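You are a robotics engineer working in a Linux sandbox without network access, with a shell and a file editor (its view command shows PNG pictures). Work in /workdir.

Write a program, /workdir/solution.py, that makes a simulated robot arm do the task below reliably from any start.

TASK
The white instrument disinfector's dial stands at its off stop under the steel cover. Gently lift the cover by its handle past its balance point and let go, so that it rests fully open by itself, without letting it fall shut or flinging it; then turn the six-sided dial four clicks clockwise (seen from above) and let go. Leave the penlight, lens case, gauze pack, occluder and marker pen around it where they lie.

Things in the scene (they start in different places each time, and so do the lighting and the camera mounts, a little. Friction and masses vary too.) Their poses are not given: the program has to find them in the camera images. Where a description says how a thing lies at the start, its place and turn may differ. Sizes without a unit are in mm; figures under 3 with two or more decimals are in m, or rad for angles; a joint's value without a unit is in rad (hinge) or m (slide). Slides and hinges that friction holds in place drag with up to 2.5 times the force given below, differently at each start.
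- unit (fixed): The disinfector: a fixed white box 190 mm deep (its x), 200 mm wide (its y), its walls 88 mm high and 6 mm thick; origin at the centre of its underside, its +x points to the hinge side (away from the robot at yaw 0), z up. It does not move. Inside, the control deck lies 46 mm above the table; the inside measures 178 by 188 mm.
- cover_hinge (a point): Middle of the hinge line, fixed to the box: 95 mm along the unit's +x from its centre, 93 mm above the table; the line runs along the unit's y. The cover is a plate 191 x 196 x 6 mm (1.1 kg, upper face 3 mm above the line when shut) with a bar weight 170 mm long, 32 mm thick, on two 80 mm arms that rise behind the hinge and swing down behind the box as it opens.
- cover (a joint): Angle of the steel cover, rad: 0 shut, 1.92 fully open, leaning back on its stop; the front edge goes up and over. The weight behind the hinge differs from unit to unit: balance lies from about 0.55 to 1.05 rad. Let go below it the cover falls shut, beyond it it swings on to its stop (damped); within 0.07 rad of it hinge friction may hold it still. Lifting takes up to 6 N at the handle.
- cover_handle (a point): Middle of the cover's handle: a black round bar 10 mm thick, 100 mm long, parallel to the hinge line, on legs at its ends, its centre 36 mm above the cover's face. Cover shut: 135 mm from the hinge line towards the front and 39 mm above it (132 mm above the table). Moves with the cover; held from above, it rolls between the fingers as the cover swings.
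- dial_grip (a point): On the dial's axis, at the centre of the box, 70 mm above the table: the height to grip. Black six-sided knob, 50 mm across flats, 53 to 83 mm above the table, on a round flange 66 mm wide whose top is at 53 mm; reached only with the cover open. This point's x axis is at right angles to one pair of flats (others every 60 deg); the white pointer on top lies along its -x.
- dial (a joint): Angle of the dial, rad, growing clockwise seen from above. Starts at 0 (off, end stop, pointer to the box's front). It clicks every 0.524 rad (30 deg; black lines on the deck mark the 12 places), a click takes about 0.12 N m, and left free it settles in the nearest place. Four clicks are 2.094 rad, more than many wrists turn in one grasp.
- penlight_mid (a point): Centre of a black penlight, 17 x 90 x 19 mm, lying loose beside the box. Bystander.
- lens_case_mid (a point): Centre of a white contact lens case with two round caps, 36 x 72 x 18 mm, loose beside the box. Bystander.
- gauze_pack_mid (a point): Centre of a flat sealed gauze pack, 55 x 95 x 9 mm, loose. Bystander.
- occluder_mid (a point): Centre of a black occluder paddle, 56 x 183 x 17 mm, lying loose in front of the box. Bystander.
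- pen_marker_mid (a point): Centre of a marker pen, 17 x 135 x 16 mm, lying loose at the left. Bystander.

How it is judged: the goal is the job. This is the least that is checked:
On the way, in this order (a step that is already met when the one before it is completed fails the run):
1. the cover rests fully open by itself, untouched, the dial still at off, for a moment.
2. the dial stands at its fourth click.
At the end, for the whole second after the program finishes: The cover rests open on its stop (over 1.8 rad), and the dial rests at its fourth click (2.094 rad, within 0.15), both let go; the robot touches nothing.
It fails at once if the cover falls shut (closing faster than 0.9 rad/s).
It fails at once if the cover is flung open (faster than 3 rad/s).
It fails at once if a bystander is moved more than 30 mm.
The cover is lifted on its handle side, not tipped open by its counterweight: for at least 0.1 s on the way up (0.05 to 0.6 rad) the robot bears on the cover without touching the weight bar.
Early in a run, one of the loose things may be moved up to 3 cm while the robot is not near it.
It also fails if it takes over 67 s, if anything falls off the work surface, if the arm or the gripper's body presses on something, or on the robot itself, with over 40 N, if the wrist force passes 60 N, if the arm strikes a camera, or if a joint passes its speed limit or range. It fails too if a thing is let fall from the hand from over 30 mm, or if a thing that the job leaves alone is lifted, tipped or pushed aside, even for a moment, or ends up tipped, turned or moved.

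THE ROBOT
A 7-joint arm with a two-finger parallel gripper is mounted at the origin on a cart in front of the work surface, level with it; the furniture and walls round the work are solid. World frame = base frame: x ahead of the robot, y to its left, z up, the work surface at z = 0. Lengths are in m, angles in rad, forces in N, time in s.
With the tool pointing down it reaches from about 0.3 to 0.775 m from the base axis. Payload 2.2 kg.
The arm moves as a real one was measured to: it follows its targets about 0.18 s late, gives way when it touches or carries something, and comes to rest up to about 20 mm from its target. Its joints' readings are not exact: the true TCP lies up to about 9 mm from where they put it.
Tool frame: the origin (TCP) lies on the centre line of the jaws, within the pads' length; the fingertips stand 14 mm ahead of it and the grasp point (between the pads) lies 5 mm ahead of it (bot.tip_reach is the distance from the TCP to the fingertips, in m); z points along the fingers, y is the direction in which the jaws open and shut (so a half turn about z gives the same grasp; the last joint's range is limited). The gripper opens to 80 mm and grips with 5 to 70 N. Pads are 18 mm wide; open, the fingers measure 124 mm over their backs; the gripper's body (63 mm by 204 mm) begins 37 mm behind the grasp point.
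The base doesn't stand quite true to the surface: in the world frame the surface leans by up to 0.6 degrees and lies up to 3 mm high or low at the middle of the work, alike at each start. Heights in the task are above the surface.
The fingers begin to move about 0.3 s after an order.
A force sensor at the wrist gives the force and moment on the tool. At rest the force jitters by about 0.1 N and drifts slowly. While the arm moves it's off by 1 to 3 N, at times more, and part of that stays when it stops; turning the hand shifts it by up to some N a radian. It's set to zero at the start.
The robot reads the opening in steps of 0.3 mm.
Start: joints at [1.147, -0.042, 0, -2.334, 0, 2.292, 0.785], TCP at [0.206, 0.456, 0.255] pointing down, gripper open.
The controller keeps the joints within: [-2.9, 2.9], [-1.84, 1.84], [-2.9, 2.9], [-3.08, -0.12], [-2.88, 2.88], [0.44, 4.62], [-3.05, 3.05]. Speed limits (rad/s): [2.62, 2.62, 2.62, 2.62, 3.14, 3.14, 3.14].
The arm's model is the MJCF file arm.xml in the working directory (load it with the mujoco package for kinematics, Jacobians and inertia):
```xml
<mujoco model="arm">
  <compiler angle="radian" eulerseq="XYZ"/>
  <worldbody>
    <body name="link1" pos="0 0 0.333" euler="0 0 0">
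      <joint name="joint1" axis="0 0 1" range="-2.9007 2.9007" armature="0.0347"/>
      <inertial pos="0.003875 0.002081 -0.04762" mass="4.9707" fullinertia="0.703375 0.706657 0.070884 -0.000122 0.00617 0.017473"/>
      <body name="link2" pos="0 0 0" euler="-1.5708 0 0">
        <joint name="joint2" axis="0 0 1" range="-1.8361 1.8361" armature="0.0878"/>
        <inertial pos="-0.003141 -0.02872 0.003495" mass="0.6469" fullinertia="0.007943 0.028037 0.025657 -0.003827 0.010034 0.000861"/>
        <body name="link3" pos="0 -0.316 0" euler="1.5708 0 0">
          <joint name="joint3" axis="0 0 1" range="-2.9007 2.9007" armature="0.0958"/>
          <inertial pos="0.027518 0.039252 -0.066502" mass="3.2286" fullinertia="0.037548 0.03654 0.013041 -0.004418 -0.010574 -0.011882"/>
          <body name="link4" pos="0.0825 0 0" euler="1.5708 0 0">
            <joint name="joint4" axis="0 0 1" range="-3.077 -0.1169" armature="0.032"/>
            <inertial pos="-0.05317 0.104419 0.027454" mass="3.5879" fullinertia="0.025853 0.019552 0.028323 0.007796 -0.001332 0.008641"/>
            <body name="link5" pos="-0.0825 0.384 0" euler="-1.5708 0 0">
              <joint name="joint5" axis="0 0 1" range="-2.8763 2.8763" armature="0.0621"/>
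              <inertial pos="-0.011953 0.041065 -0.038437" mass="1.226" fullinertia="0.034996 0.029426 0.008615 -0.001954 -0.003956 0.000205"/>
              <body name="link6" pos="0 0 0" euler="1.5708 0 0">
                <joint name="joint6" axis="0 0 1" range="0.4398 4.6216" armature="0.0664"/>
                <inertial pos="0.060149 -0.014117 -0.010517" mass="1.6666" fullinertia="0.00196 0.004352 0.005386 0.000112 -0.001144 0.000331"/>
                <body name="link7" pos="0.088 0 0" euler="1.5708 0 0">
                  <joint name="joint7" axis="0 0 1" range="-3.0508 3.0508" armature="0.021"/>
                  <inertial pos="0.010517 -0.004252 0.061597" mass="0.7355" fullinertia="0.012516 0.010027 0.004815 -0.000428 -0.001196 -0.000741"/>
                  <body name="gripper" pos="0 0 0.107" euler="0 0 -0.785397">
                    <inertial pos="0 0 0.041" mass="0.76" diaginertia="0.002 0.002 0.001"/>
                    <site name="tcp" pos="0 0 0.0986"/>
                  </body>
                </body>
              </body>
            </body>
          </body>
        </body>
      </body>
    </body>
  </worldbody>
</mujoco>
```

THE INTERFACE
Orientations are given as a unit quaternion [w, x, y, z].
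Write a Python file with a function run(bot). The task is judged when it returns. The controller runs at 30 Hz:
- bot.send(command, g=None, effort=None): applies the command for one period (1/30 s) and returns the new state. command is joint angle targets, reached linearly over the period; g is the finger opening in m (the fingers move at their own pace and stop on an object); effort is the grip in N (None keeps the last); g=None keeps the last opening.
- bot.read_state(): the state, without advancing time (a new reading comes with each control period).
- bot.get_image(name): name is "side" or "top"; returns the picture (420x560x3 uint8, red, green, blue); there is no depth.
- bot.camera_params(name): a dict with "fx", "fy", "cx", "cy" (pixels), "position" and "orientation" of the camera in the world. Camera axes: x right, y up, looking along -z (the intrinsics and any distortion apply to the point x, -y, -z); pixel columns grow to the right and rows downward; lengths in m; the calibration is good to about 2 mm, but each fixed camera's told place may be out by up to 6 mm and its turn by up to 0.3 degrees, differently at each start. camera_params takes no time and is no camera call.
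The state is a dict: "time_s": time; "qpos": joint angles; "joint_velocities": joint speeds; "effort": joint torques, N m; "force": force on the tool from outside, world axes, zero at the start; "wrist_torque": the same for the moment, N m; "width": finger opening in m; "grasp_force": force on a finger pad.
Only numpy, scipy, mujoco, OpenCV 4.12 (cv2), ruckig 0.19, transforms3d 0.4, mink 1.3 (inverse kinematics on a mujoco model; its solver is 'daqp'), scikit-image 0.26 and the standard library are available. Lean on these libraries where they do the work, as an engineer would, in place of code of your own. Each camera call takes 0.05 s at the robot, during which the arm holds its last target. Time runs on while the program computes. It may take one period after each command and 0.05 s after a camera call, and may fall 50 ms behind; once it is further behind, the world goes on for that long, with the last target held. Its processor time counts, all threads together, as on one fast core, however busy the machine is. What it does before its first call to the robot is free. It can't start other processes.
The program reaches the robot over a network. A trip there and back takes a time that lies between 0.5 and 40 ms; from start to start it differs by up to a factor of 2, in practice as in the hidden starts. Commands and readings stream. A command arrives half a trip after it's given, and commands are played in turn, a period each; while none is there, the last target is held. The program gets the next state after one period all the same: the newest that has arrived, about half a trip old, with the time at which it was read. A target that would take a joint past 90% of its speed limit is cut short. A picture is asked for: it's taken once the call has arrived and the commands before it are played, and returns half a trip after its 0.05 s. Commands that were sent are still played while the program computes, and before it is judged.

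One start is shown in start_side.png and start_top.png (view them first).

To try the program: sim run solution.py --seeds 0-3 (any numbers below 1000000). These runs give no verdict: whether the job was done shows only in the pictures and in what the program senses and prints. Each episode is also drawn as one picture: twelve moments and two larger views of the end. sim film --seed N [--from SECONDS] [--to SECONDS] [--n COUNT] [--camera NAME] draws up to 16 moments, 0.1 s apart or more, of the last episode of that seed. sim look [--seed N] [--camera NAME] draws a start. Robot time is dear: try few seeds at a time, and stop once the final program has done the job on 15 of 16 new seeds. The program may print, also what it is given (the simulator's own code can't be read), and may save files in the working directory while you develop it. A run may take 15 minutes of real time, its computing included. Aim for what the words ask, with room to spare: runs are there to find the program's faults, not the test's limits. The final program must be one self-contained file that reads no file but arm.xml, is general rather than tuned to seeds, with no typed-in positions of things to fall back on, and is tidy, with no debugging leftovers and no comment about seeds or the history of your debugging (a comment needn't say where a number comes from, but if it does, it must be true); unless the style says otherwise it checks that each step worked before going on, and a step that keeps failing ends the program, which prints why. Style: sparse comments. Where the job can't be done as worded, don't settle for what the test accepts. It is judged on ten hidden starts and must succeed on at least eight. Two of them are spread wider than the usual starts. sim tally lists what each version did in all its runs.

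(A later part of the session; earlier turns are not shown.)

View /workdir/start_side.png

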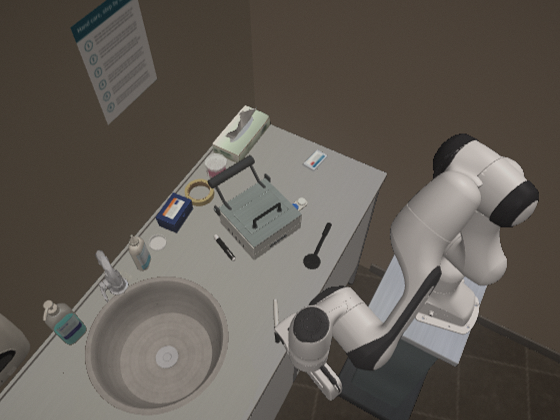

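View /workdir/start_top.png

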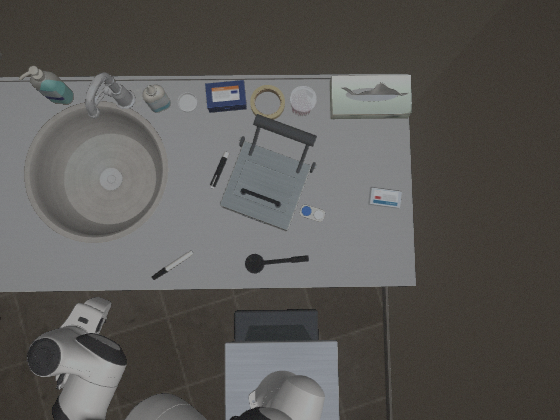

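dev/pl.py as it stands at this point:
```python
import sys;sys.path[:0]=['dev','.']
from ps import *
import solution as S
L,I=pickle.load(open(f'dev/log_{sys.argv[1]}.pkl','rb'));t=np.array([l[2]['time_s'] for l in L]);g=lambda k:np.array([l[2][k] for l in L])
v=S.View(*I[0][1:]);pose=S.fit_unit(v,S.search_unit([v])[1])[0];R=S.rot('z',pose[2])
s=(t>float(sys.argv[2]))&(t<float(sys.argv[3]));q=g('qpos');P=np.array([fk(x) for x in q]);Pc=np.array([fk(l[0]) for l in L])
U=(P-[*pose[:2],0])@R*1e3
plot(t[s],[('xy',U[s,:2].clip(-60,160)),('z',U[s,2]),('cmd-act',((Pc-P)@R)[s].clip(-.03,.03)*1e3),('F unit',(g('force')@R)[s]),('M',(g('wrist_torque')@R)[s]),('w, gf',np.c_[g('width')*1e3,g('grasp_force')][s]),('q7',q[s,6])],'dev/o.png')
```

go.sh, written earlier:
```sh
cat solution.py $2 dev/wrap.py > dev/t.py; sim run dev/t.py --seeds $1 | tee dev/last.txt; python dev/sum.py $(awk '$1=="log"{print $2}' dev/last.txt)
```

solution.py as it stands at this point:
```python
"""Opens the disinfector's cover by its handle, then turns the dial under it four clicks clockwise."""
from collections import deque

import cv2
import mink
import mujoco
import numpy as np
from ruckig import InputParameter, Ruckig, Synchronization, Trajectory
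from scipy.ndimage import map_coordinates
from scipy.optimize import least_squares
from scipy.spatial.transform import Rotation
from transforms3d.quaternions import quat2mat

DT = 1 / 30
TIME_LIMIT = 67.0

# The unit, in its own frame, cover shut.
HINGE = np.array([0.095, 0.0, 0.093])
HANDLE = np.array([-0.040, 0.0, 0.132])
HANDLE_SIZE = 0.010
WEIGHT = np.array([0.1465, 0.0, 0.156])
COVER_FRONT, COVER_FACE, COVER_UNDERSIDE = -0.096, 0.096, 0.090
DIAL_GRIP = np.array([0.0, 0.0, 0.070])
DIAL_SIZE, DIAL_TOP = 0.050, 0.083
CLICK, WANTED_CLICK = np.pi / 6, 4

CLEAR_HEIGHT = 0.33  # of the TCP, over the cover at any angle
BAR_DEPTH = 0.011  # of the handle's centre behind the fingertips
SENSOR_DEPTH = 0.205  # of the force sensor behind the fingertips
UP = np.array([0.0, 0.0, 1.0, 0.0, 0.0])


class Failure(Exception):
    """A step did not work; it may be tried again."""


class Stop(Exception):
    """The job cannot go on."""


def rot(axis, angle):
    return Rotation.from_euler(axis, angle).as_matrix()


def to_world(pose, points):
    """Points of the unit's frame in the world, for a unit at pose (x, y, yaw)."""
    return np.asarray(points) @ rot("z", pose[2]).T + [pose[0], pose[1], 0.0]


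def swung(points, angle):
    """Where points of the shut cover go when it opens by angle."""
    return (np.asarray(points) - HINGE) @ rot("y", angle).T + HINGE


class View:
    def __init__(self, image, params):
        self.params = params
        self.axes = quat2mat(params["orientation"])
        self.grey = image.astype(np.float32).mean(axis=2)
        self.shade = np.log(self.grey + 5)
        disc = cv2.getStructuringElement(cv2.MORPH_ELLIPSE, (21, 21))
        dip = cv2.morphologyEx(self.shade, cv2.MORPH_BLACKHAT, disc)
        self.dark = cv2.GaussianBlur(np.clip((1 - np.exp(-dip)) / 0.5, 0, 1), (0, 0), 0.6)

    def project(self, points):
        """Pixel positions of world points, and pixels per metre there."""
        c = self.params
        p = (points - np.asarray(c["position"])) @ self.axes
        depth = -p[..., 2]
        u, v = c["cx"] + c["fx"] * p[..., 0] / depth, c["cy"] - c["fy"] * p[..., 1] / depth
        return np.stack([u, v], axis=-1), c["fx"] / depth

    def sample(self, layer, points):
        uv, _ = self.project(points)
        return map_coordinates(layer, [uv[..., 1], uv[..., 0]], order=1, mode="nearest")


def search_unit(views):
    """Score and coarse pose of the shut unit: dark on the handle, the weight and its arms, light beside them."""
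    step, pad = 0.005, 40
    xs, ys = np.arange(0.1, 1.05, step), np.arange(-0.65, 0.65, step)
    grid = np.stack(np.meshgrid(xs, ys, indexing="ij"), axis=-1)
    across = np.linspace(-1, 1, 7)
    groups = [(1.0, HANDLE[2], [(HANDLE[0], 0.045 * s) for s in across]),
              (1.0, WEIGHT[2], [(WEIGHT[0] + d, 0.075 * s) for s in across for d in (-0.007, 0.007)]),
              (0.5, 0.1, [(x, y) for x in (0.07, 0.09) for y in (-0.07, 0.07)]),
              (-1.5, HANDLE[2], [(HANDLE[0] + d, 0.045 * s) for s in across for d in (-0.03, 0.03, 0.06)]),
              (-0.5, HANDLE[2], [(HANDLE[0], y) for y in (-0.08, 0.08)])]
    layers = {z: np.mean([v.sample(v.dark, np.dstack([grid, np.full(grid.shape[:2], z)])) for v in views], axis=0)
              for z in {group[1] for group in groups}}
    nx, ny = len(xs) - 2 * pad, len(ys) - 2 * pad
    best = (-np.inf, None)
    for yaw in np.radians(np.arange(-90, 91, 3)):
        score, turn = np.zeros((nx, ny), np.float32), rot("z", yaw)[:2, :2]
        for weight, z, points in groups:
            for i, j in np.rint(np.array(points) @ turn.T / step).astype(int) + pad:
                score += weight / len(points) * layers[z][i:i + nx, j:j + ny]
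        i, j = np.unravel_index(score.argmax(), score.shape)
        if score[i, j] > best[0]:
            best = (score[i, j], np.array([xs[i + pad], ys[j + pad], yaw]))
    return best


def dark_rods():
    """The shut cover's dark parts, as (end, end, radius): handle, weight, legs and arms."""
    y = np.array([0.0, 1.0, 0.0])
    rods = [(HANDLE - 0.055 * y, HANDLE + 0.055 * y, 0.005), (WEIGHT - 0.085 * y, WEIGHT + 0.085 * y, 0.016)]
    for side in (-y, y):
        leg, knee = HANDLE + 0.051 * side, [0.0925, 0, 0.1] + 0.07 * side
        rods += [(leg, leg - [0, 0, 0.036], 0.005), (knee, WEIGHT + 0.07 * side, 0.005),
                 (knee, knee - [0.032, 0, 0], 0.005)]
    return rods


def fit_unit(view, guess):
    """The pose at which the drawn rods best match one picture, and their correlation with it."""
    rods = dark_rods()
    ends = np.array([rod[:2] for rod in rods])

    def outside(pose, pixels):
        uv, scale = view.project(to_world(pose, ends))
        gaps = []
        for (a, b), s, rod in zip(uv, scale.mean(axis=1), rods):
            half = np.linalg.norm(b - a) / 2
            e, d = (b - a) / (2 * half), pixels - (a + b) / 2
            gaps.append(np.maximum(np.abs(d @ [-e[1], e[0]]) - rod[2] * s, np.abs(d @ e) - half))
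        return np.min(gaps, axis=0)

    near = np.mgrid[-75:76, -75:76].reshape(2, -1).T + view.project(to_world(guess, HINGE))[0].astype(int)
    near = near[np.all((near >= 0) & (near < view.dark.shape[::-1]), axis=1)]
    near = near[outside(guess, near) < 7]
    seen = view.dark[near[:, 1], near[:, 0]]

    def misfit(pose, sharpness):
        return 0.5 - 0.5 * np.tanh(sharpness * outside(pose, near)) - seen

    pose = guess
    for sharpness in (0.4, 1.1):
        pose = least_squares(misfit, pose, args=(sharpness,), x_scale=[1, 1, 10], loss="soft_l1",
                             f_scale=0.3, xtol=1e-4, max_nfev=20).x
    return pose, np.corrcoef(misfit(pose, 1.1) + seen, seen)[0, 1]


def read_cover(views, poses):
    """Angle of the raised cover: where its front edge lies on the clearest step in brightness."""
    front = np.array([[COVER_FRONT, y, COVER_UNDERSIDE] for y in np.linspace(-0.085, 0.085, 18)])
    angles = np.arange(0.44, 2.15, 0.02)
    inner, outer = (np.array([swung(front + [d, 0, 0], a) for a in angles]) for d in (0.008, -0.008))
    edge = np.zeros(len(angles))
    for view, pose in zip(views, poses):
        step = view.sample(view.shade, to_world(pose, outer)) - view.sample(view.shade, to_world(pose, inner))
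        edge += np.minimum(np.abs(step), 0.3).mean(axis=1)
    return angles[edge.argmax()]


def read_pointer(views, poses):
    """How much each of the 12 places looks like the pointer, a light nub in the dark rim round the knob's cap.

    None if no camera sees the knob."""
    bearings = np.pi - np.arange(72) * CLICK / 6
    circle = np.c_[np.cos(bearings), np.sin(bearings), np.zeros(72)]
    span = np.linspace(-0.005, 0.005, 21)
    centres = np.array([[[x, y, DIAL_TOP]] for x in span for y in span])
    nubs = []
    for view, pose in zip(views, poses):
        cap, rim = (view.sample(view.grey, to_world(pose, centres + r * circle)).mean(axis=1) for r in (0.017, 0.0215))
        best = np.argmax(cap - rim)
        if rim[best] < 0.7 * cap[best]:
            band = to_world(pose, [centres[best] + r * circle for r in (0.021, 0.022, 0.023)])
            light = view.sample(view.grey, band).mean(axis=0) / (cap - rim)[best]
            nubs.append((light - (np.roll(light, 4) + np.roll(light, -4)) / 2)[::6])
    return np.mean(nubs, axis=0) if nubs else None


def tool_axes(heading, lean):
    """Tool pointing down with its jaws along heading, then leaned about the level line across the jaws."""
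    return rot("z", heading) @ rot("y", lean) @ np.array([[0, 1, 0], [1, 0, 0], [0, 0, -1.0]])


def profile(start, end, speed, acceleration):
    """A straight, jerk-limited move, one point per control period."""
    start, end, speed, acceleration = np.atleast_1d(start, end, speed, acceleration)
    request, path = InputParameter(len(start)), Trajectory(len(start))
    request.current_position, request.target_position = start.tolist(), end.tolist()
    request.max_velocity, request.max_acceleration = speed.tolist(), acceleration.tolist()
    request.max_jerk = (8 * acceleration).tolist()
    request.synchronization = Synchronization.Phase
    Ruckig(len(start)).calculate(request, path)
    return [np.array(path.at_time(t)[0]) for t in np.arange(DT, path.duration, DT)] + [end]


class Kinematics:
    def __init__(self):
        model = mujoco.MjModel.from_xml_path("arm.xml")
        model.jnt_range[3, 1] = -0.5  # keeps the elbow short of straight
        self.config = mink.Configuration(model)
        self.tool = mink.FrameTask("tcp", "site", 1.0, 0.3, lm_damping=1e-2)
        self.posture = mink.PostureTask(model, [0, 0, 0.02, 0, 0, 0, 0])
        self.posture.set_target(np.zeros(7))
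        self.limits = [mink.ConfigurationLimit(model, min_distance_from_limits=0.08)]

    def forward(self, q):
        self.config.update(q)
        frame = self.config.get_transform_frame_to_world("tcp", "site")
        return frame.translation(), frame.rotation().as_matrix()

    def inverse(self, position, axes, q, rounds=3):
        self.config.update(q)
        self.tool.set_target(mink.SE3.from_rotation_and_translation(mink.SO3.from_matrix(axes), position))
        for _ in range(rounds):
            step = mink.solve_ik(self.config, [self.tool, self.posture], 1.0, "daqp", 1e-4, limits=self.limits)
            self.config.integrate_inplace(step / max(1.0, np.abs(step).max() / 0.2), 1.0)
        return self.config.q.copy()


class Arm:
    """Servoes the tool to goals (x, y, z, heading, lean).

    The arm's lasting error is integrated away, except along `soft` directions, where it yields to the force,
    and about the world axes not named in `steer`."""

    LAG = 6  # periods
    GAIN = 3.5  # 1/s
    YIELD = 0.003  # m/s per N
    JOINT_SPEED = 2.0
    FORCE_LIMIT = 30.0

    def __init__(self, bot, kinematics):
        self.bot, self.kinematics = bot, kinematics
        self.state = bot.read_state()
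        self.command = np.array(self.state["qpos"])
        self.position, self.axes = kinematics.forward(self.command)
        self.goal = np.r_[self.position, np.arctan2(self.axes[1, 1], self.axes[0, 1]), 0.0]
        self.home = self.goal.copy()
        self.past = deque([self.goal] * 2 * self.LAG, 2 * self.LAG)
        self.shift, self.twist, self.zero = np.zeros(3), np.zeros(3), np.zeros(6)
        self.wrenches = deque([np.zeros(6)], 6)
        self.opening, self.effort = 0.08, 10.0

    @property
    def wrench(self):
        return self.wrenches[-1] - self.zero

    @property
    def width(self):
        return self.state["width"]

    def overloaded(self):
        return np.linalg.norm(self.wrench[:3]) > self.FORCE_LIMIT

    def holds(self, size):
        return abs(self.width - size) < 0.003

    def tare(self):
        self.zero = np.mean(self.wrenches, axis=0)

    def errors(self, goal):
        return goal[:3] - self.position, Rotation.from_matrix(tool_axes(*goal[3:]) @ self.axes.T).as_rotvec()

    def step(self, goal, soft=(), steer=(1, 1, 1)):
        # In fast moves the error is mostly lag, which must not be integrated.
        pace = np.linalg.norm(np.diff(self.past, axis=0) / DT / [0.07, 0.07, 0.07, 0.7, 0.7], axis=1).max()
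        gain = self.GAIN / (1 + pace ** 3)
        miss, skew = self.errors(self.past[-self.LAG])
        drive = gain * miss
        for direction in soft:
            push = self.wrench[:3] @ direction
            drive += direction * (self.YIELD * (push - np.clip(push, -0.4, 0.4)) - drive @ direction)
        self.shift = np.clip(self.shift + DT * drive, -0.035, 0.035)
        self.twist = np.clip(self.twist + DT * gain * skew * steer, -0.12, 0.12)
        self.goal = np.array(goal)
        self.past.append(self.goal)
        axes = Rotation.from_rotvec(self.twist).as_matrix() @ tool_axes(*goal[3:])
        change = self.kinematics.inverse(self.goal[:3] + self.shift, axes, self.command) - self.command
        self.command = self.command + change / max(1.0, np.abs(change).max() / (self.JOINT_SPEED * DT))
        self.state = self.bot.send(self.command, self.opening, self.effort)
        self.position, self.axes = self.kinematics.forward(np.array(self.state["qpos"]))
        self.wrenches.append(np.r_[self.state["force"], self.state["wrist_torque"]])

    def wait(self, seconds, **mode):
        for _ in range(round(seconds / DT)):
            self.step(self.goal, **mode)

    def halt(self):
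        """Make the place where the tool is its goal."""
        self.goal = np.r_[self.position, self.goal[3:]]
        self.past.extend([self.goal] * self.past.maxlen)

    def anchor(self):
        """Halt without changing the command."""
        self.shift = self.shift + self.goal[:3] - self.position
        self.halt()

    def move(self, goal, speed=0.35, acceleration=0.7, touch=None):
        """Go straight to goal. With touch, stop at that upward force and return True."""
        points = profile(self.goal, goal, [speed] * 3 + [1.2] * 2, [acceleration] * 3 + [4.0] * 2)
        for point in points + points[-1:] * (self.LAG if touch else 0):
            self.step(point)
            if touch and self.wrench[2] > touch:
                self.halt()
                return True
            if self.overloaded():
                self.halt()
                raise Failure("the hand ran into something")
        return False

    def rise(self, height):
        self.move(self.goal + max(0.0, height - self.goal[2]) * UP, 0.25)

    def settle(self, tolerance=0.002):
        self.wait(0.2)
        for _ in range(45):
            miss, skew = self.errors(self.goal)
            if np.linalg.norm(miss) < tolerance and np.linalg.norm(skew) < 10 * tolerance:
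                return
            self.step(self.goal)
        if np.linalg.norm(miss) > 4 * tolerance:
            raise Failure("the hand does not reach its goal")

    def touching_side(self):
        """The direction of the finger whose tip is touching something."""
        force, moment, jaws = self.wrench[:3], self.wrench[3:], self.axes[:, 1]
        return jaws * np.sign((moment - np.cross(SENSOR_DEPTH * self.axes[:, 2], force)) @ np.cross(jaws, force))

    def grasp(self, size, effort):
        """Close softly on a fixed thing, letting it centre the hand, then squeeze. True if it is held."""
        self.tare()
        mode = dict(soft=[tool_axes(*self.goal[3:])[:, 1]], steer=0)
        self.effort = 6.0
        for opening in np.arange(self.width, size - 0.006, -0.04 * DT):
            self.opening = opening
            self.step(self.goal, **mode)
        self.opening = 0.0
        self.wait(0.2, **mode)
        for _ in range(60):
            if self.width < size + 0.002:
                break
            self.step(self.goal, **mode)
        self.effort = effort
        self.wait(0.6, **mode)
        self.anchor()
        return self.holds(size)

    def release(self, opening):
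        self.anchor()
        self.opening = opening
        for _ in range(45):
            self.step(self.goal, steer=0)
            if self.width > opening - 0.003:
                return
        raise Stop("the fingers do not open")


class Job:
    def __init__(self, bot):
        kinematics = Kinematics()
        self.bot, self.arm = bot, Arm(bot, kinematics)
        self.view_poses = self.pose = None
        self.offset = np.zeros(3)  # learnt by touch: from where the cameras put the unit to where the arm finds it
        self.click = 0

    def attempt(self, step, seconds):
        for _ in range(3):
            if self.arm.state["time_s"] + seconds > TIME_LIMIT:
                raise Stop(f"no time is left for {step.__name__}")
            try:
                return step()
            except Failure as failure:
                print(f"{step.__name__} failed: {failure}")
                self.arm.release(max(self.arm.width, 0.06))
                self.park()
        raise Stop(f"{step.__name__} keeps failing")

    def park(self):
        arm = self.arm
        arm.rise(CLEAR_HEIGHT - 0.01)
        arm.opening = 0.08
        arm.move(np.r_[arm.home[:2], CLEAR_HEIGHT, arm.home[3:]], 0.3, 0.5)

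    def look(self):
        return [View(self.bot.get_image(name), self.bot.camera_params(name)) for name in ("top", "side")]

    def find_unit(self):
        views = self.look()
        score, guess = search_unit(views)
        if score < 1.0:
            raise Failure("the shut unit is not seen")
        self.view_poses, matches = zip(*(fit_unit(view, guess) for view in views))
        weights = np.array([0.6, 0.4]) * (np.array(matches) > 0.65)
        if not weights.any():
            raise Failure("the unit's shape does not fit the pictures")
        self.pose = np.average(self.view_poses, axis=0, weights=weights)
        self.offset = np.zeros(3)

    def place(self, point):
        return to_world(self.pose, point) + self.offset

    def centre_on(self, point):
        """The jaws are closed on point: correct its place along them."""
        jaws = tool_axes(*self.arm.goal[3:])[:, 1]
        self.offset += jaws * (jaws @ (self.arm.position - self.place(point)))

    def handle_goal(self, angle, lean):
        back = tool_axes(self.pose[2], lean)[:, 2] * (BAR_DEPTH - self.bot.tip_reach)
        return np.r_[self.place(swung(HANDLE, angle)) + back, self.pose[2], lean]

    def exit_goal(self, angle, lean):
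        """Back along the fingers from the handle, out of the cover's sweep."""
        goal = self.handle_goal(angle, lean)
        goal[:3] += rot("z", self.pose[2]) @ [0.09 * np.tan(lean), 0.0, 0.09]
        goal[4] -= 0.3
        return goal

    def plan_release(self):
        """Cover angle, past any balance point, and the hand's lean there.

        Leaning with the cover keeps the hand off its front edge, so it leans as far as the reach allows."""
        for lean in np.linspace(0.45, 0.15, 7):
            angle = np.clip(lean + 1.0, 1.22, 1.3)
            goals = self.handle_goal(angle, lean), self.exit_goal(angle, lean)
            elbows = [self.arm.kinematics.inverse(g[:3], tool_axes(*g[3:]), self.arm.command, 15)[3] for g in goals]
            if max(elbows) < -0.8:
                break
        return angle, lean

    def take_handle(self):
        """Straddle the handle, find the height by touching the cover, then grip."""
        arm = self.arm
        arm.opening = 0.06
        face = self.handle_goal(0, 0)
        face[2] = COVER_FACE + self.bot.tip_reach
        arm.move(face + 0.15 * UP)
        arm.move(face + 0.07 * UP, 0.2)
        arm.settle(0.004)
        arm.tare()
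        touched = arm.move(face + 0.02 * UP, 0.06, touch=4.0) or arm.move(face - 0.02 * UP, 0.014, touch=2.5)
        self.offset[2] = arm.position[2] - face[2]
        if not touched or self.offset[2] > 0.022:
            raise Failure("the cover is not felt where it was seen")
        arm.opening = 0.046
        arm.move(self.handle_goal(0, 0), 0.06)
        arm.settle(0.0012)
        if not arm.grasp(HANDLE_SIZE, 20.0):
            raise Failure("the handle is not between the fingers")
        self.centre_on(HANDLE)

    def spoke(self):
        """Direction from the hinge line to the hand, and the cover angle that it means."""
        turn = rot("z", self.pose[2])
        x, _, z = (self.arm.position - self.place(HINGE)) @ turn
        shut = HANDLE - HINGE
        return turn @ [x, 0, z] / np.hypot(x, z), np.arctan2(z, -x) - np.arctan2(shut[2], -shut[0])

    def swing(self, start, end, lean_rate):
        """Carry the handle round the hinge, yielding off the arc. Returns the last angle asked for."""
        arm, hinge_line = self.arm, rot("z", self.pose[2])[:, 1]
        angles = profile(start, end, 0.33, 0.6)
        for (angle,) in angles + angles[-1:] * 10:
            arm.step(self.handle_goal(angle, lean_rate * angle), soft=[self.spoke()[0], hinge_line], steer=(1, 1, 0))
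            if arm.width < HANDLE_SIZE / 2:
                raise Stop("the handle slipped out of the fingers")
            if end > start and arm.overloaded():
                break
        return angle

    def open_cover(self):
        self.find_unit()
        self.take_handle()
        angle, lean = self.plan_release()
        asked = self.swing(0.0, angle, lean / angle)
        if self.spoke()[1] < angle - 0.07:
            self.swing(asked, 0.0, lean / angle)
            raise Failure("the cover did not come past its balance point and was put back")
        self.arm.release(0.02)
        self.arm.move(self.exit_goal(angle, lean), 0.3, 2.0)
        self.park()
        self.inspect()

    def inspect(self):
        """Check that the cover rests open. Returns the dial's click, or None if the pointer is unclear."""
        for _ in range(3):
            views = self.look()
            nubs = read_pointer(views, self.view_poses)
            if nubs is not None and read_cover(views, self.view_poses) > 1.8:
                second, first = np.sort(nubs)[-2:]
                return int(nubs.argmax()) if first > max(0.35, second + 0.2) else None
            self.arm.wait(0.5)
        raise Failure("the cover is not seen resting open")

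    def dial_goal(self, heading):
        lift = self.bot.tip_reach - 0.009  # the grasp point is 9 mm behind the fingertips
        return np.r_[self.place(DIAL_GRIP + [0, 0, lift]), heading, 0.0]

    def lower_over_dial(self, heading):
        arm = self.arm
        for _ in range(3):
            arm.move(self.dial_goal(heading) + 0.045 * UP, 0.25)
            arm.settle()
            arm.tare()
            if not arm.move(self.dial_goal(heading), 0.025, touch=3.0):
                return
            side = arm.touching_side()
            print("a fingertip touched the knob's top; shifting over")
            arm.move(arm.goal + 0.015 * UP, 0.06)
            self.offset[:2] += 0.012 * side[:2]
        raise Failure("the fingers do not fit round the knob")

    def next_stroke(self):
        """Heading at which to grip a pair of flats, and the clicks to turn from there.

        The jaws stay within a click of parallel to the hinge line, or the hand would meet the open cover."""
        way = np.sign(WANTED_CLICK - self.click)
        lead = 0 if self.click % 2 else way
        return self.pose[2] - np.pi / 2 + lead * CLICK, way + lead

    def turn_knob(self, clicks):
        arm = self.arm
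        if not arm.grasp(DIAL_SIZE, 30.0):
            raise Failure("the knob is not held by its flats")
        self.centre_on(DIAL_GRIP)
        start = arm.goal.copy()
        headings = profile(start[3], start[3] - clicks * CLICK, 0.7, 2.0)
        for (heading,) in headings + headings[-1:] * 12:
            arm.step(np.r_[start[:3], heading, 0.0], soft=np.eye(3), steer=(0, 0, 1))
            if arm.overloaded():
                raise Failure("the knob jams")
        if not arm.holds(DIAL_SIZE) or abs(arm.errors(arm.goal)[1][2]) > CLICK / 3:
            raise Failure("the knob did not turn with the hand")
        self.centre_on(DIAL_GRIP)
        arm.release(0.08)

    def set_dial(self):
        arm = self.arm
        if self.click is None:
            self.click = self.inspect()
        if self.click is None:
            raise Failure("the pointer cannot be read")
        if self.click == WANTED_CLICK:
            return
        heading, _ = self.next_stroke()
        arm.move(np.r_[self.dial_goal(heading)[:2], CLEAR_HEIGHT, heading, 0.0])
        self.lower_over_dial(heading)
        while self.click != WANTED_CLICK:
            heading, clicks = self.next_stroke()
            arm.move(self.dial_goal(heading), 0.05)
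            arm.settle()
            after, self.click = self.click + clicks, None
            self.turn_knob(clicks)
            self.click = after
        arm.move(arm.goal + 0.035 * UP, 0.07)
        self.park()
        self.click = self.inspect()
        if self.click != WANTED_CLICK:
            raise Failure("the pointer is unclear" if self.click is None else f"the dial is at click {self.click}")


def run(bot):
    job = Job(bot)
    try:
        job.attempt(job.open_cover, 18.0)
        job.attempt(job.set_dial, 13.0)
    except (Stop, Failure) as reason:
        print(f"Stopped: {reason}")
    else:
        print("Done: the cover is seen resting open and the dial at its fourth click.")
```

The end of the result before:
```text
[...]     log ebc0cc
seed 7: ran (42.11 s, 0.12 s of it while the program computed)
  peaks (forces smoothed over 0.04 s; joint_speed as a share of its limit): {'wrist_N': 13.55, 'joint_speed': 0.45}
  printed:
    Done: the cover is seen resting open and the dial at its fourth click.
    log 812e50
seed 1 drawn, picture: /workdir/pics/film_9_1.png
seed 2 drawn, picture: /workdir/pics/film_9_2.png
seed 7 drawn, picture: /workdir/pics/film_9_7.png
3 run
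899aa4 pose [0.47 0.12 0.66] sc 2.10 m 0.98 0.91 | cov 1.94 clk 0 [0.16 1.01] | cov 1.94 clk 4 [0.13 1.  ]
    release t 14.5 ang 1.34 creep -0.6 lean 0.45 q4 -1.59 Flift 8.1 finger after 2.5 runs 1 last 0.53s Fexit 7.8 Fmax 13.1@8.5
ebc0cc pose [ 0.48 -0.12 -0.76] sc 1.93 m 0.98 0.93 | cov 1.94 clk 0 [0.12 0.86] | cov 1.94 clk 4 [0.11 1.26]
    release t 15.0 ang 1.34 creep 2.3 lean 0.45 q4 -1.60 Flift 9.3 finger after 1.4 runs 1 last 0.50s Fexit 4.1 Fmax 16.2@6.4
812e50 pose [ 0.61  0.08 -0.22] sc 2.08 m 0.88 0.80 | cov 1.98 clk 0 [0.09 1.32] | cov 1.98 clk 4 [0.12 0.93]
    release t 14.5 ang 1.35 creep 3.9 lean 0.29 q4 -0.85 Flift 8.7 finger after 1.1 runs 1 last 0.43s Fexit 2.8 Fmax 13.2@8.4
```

```bash
cd /workdir; python dev/pl.py 899aa4 2.5 38
```

View /workdir/dev/o.png

View /workdir/dev/o2.png

View /workdir/pics/film_9_7.png

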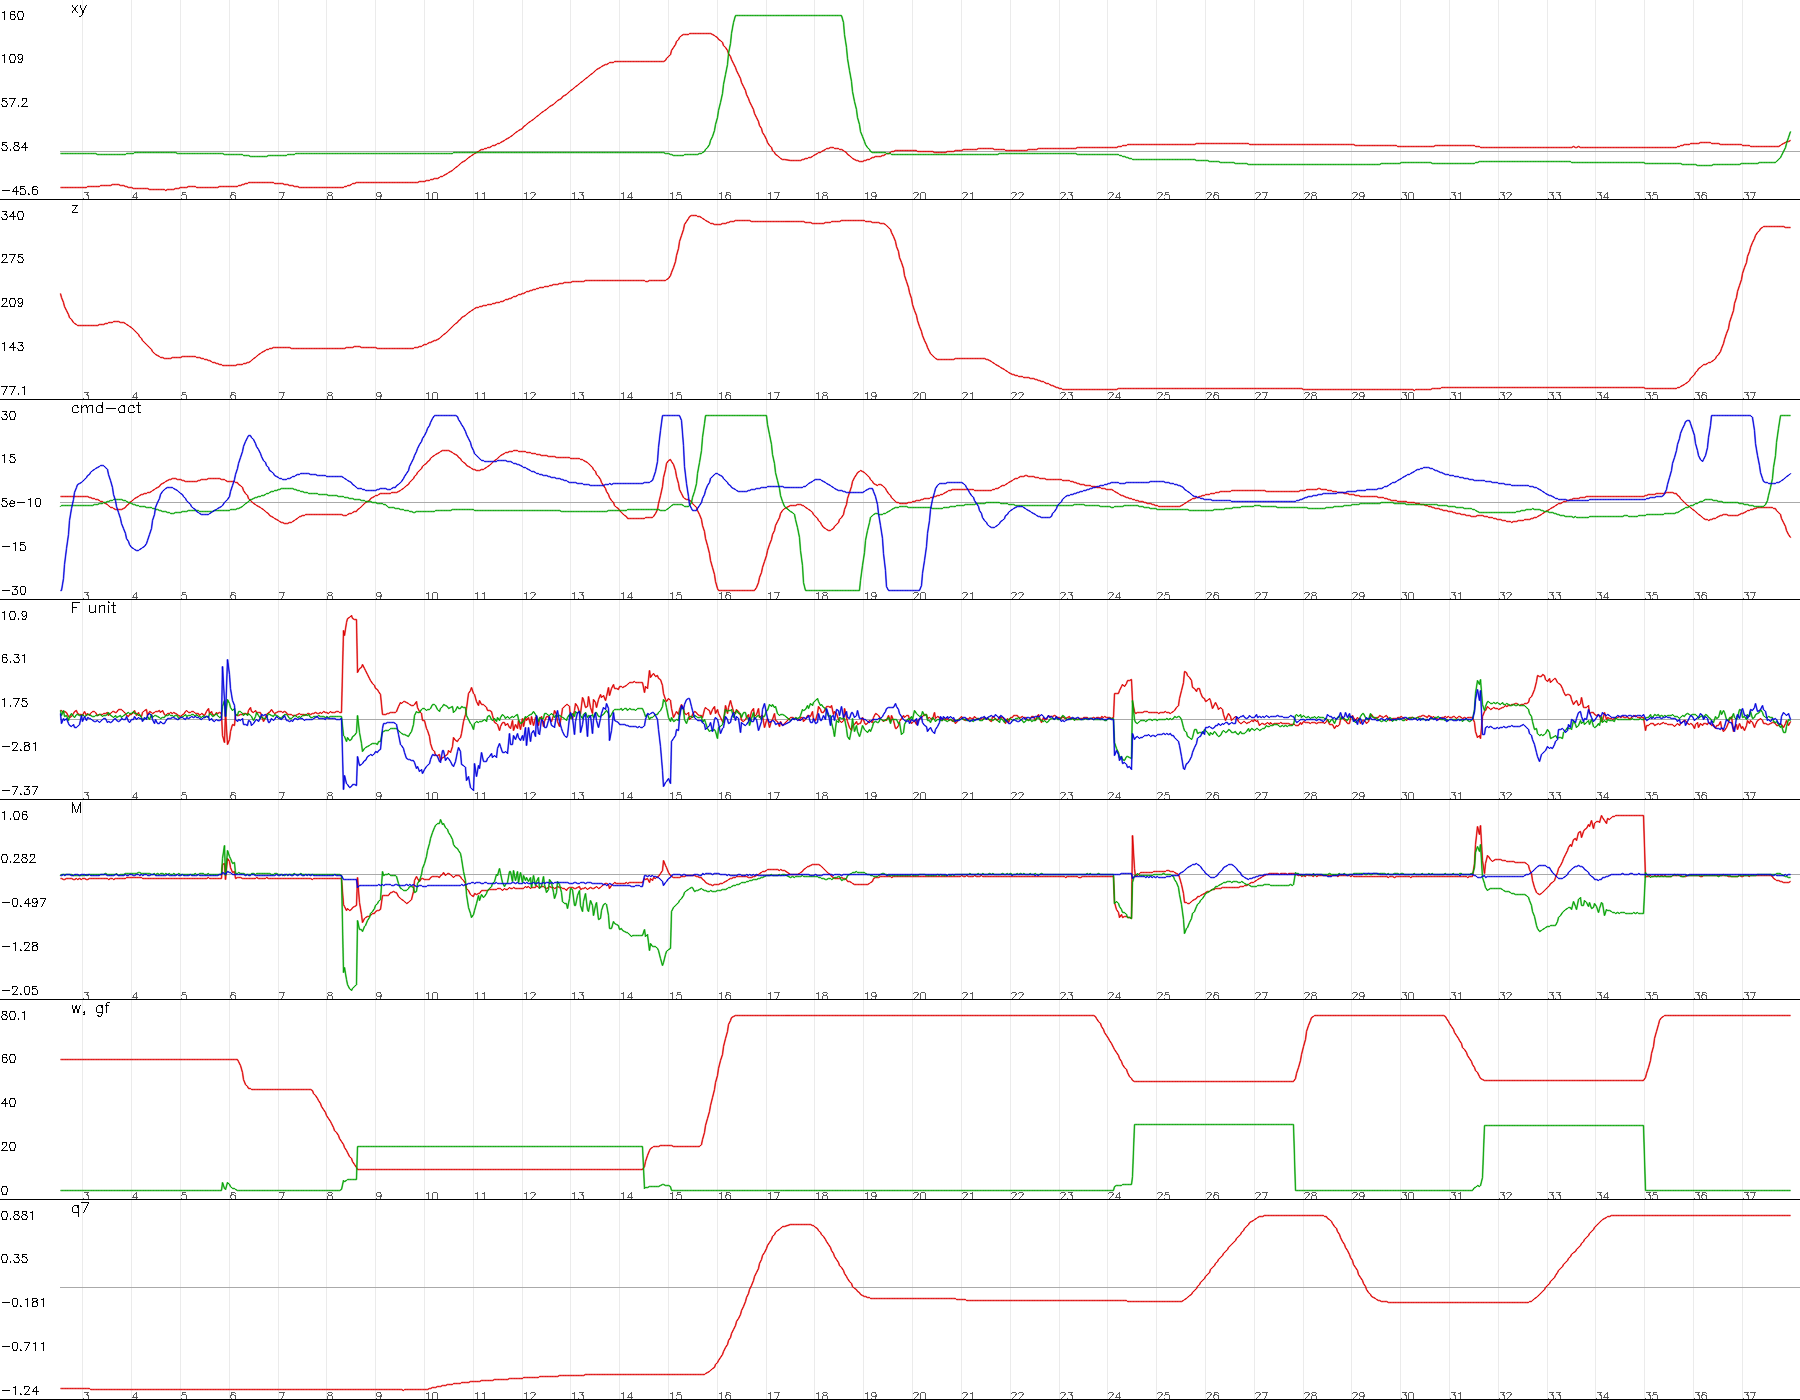

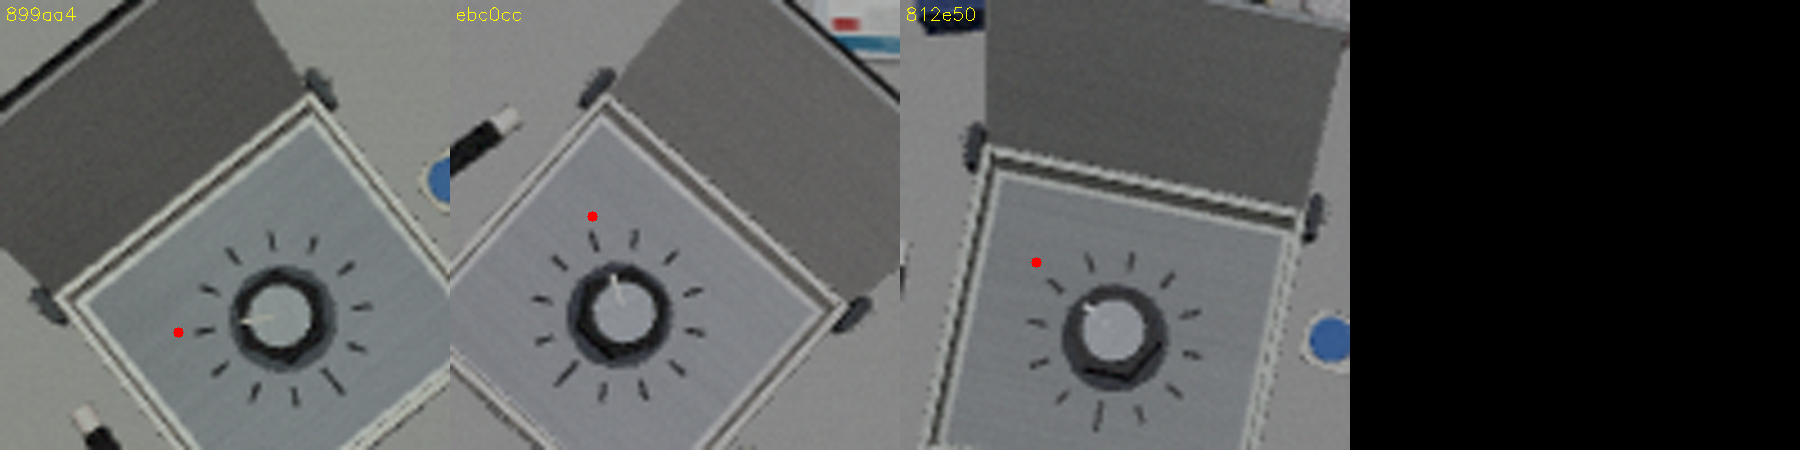

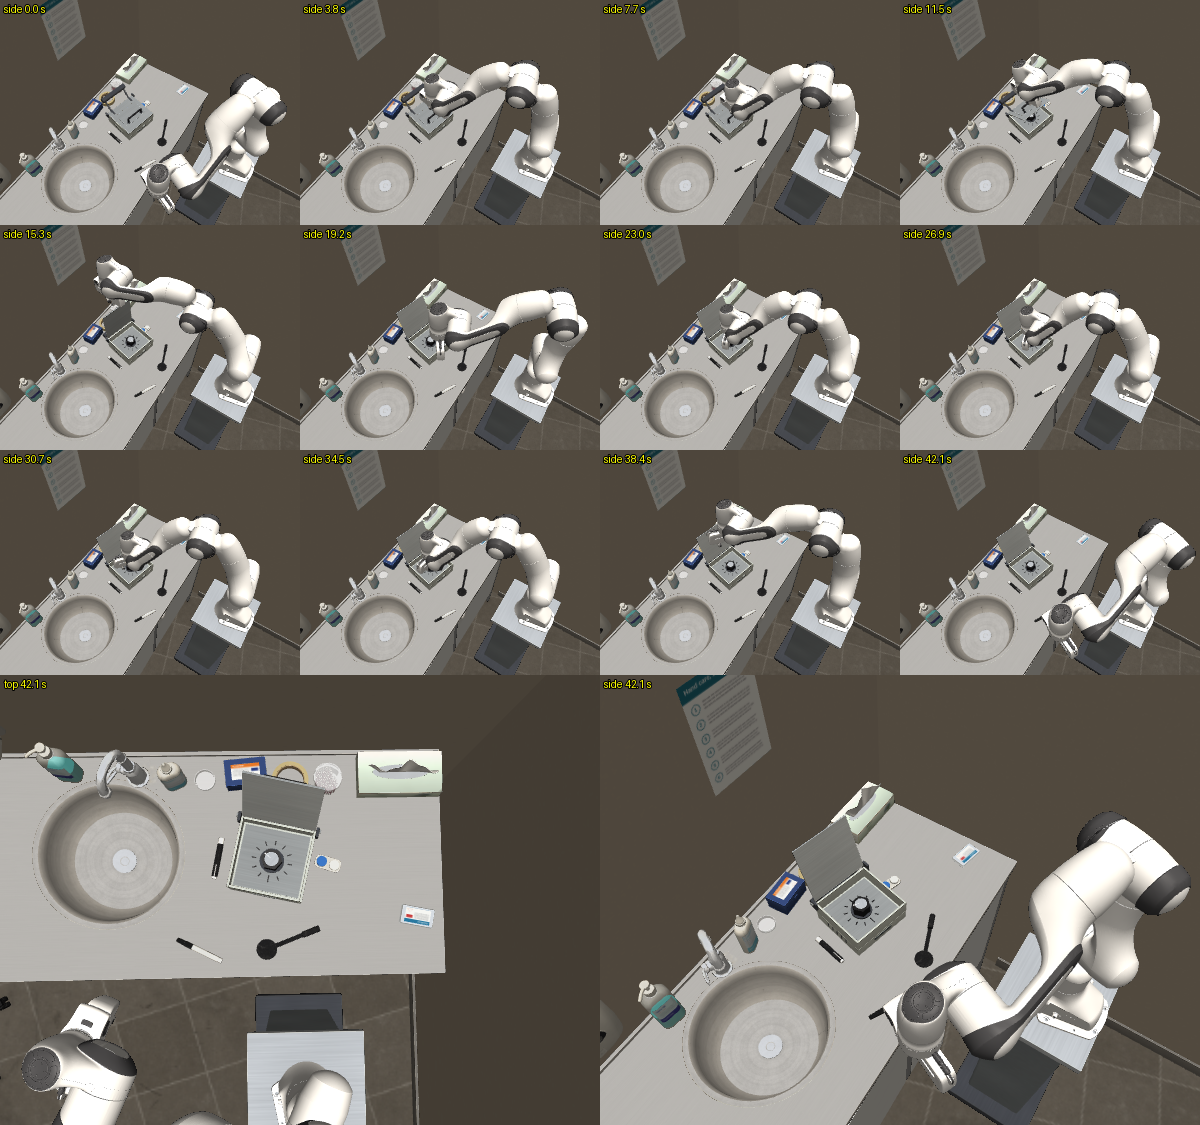

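```bash
cd /workdir; sed -i 's/self.arm.release(max(self.arm.width, 0.06))/self.arm.release(0.08)/' solution.py
sim film --seed 1 --from 14.7 --to 16.2 --n 16 --camera side
cat > dev/f1.py <<'E'

_p=Job.plan_release
Job.plan_release=lambda s:(1.22,0.15)
_l=Job.lower_over_dial
def lower_over_dial(s,h):
    if not hasattr(s,'hit'): s.hit=1; s.offset+=rot('z',s.pose[2])@[0,-0.024,0]
    return _l(s,h)
Job.lower_over_dial=lower_over_dial
E
cat > dev/f2.py <<'E'

_t=Job.turn_knob
def turn_knob(s,c):
    if not hasattr(s,'hit'): s.hit=1; c=1
    return _t(s,c)
Job.turn_knob=turn_knob
E
sh dev/go.sh 13 dev/f1.py; sh dev/go.sh 11 dev/f2.py
```

```text
picture: /workdir/pics/part_1_1.png
seed 13: ran (44.12 s, 0.17 s of it while the program computed)
  peaks (forces smoothed over 0.04 s; joint_speed as a share of its limit): {'wrist_N': 13.3, 'joint_speed': 0.44}
  printed:
    a fingertip touched the knob's top; shifting over
    Done: the cover is seen resting open and the dial at its fourth click.
    log 873ea6
seed 13 drawn, picture: /workdir/pics/film_10_13.png
1 run
873ea6 pose [ 0.62  0.12 -0.07] sc 1.57 m 0.89 0.76 | cov 1.90 clk 0 [0.15 1.12] | cov 1.90 clk 4 [0.11 0.94]
    release t 14.2 ang 1.25 creep 4.2 lean 0.15 q4 -1.25 Flift 8.0 finger after 8.3 runs 2 last 0.70s Fexit 18.9 Fmax 18.9@14.9
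seed 11: ran (60.55 s, 0.18 s of it while the program computed)
  peaks (forces smoothed over 0.04 s; joint_speed as a share of its limit): {'wrist_N': 13.43, 'joint_speed': 0.41}
  printed:
    set_dial failed: the knob is not held by its flats
    Done: the cover is seen resting open and the dial at its fourth click.
    log 9c3236
seed 11 drawn, picture: /workdir/pics/film_11_11.png
1 run
9c3236 pose [ 0.54 -0.04 -0.8 ] sc 1.60 m 0.96 0.91 | cov 1.90 clk 0 [0.12 0.9 ] | cov 1.90 clk 1 [0.08 0.88] | cov 1.90 clk 4 [0.21 0.8 ]
    release t 14.7 ang 1.34 creep 2.0 lean 0.45 q4 -1.36 Flift 8.5 finger after 1.6 runs 1 last 0.50s Fexit 4.3 Fmax 12.5@8.6
```

```bash
cd /workdir; python dev/pl.py 873ea6 12.5 16; python -c "
import cv2,numpy as np
im=cv2.imread('pics/part_1_1.png');print(im.shape)"
```

View /workdir/dev/o.png

View /workdir/pics/part_1_1.png

```text
(900, 1200, 3)
```

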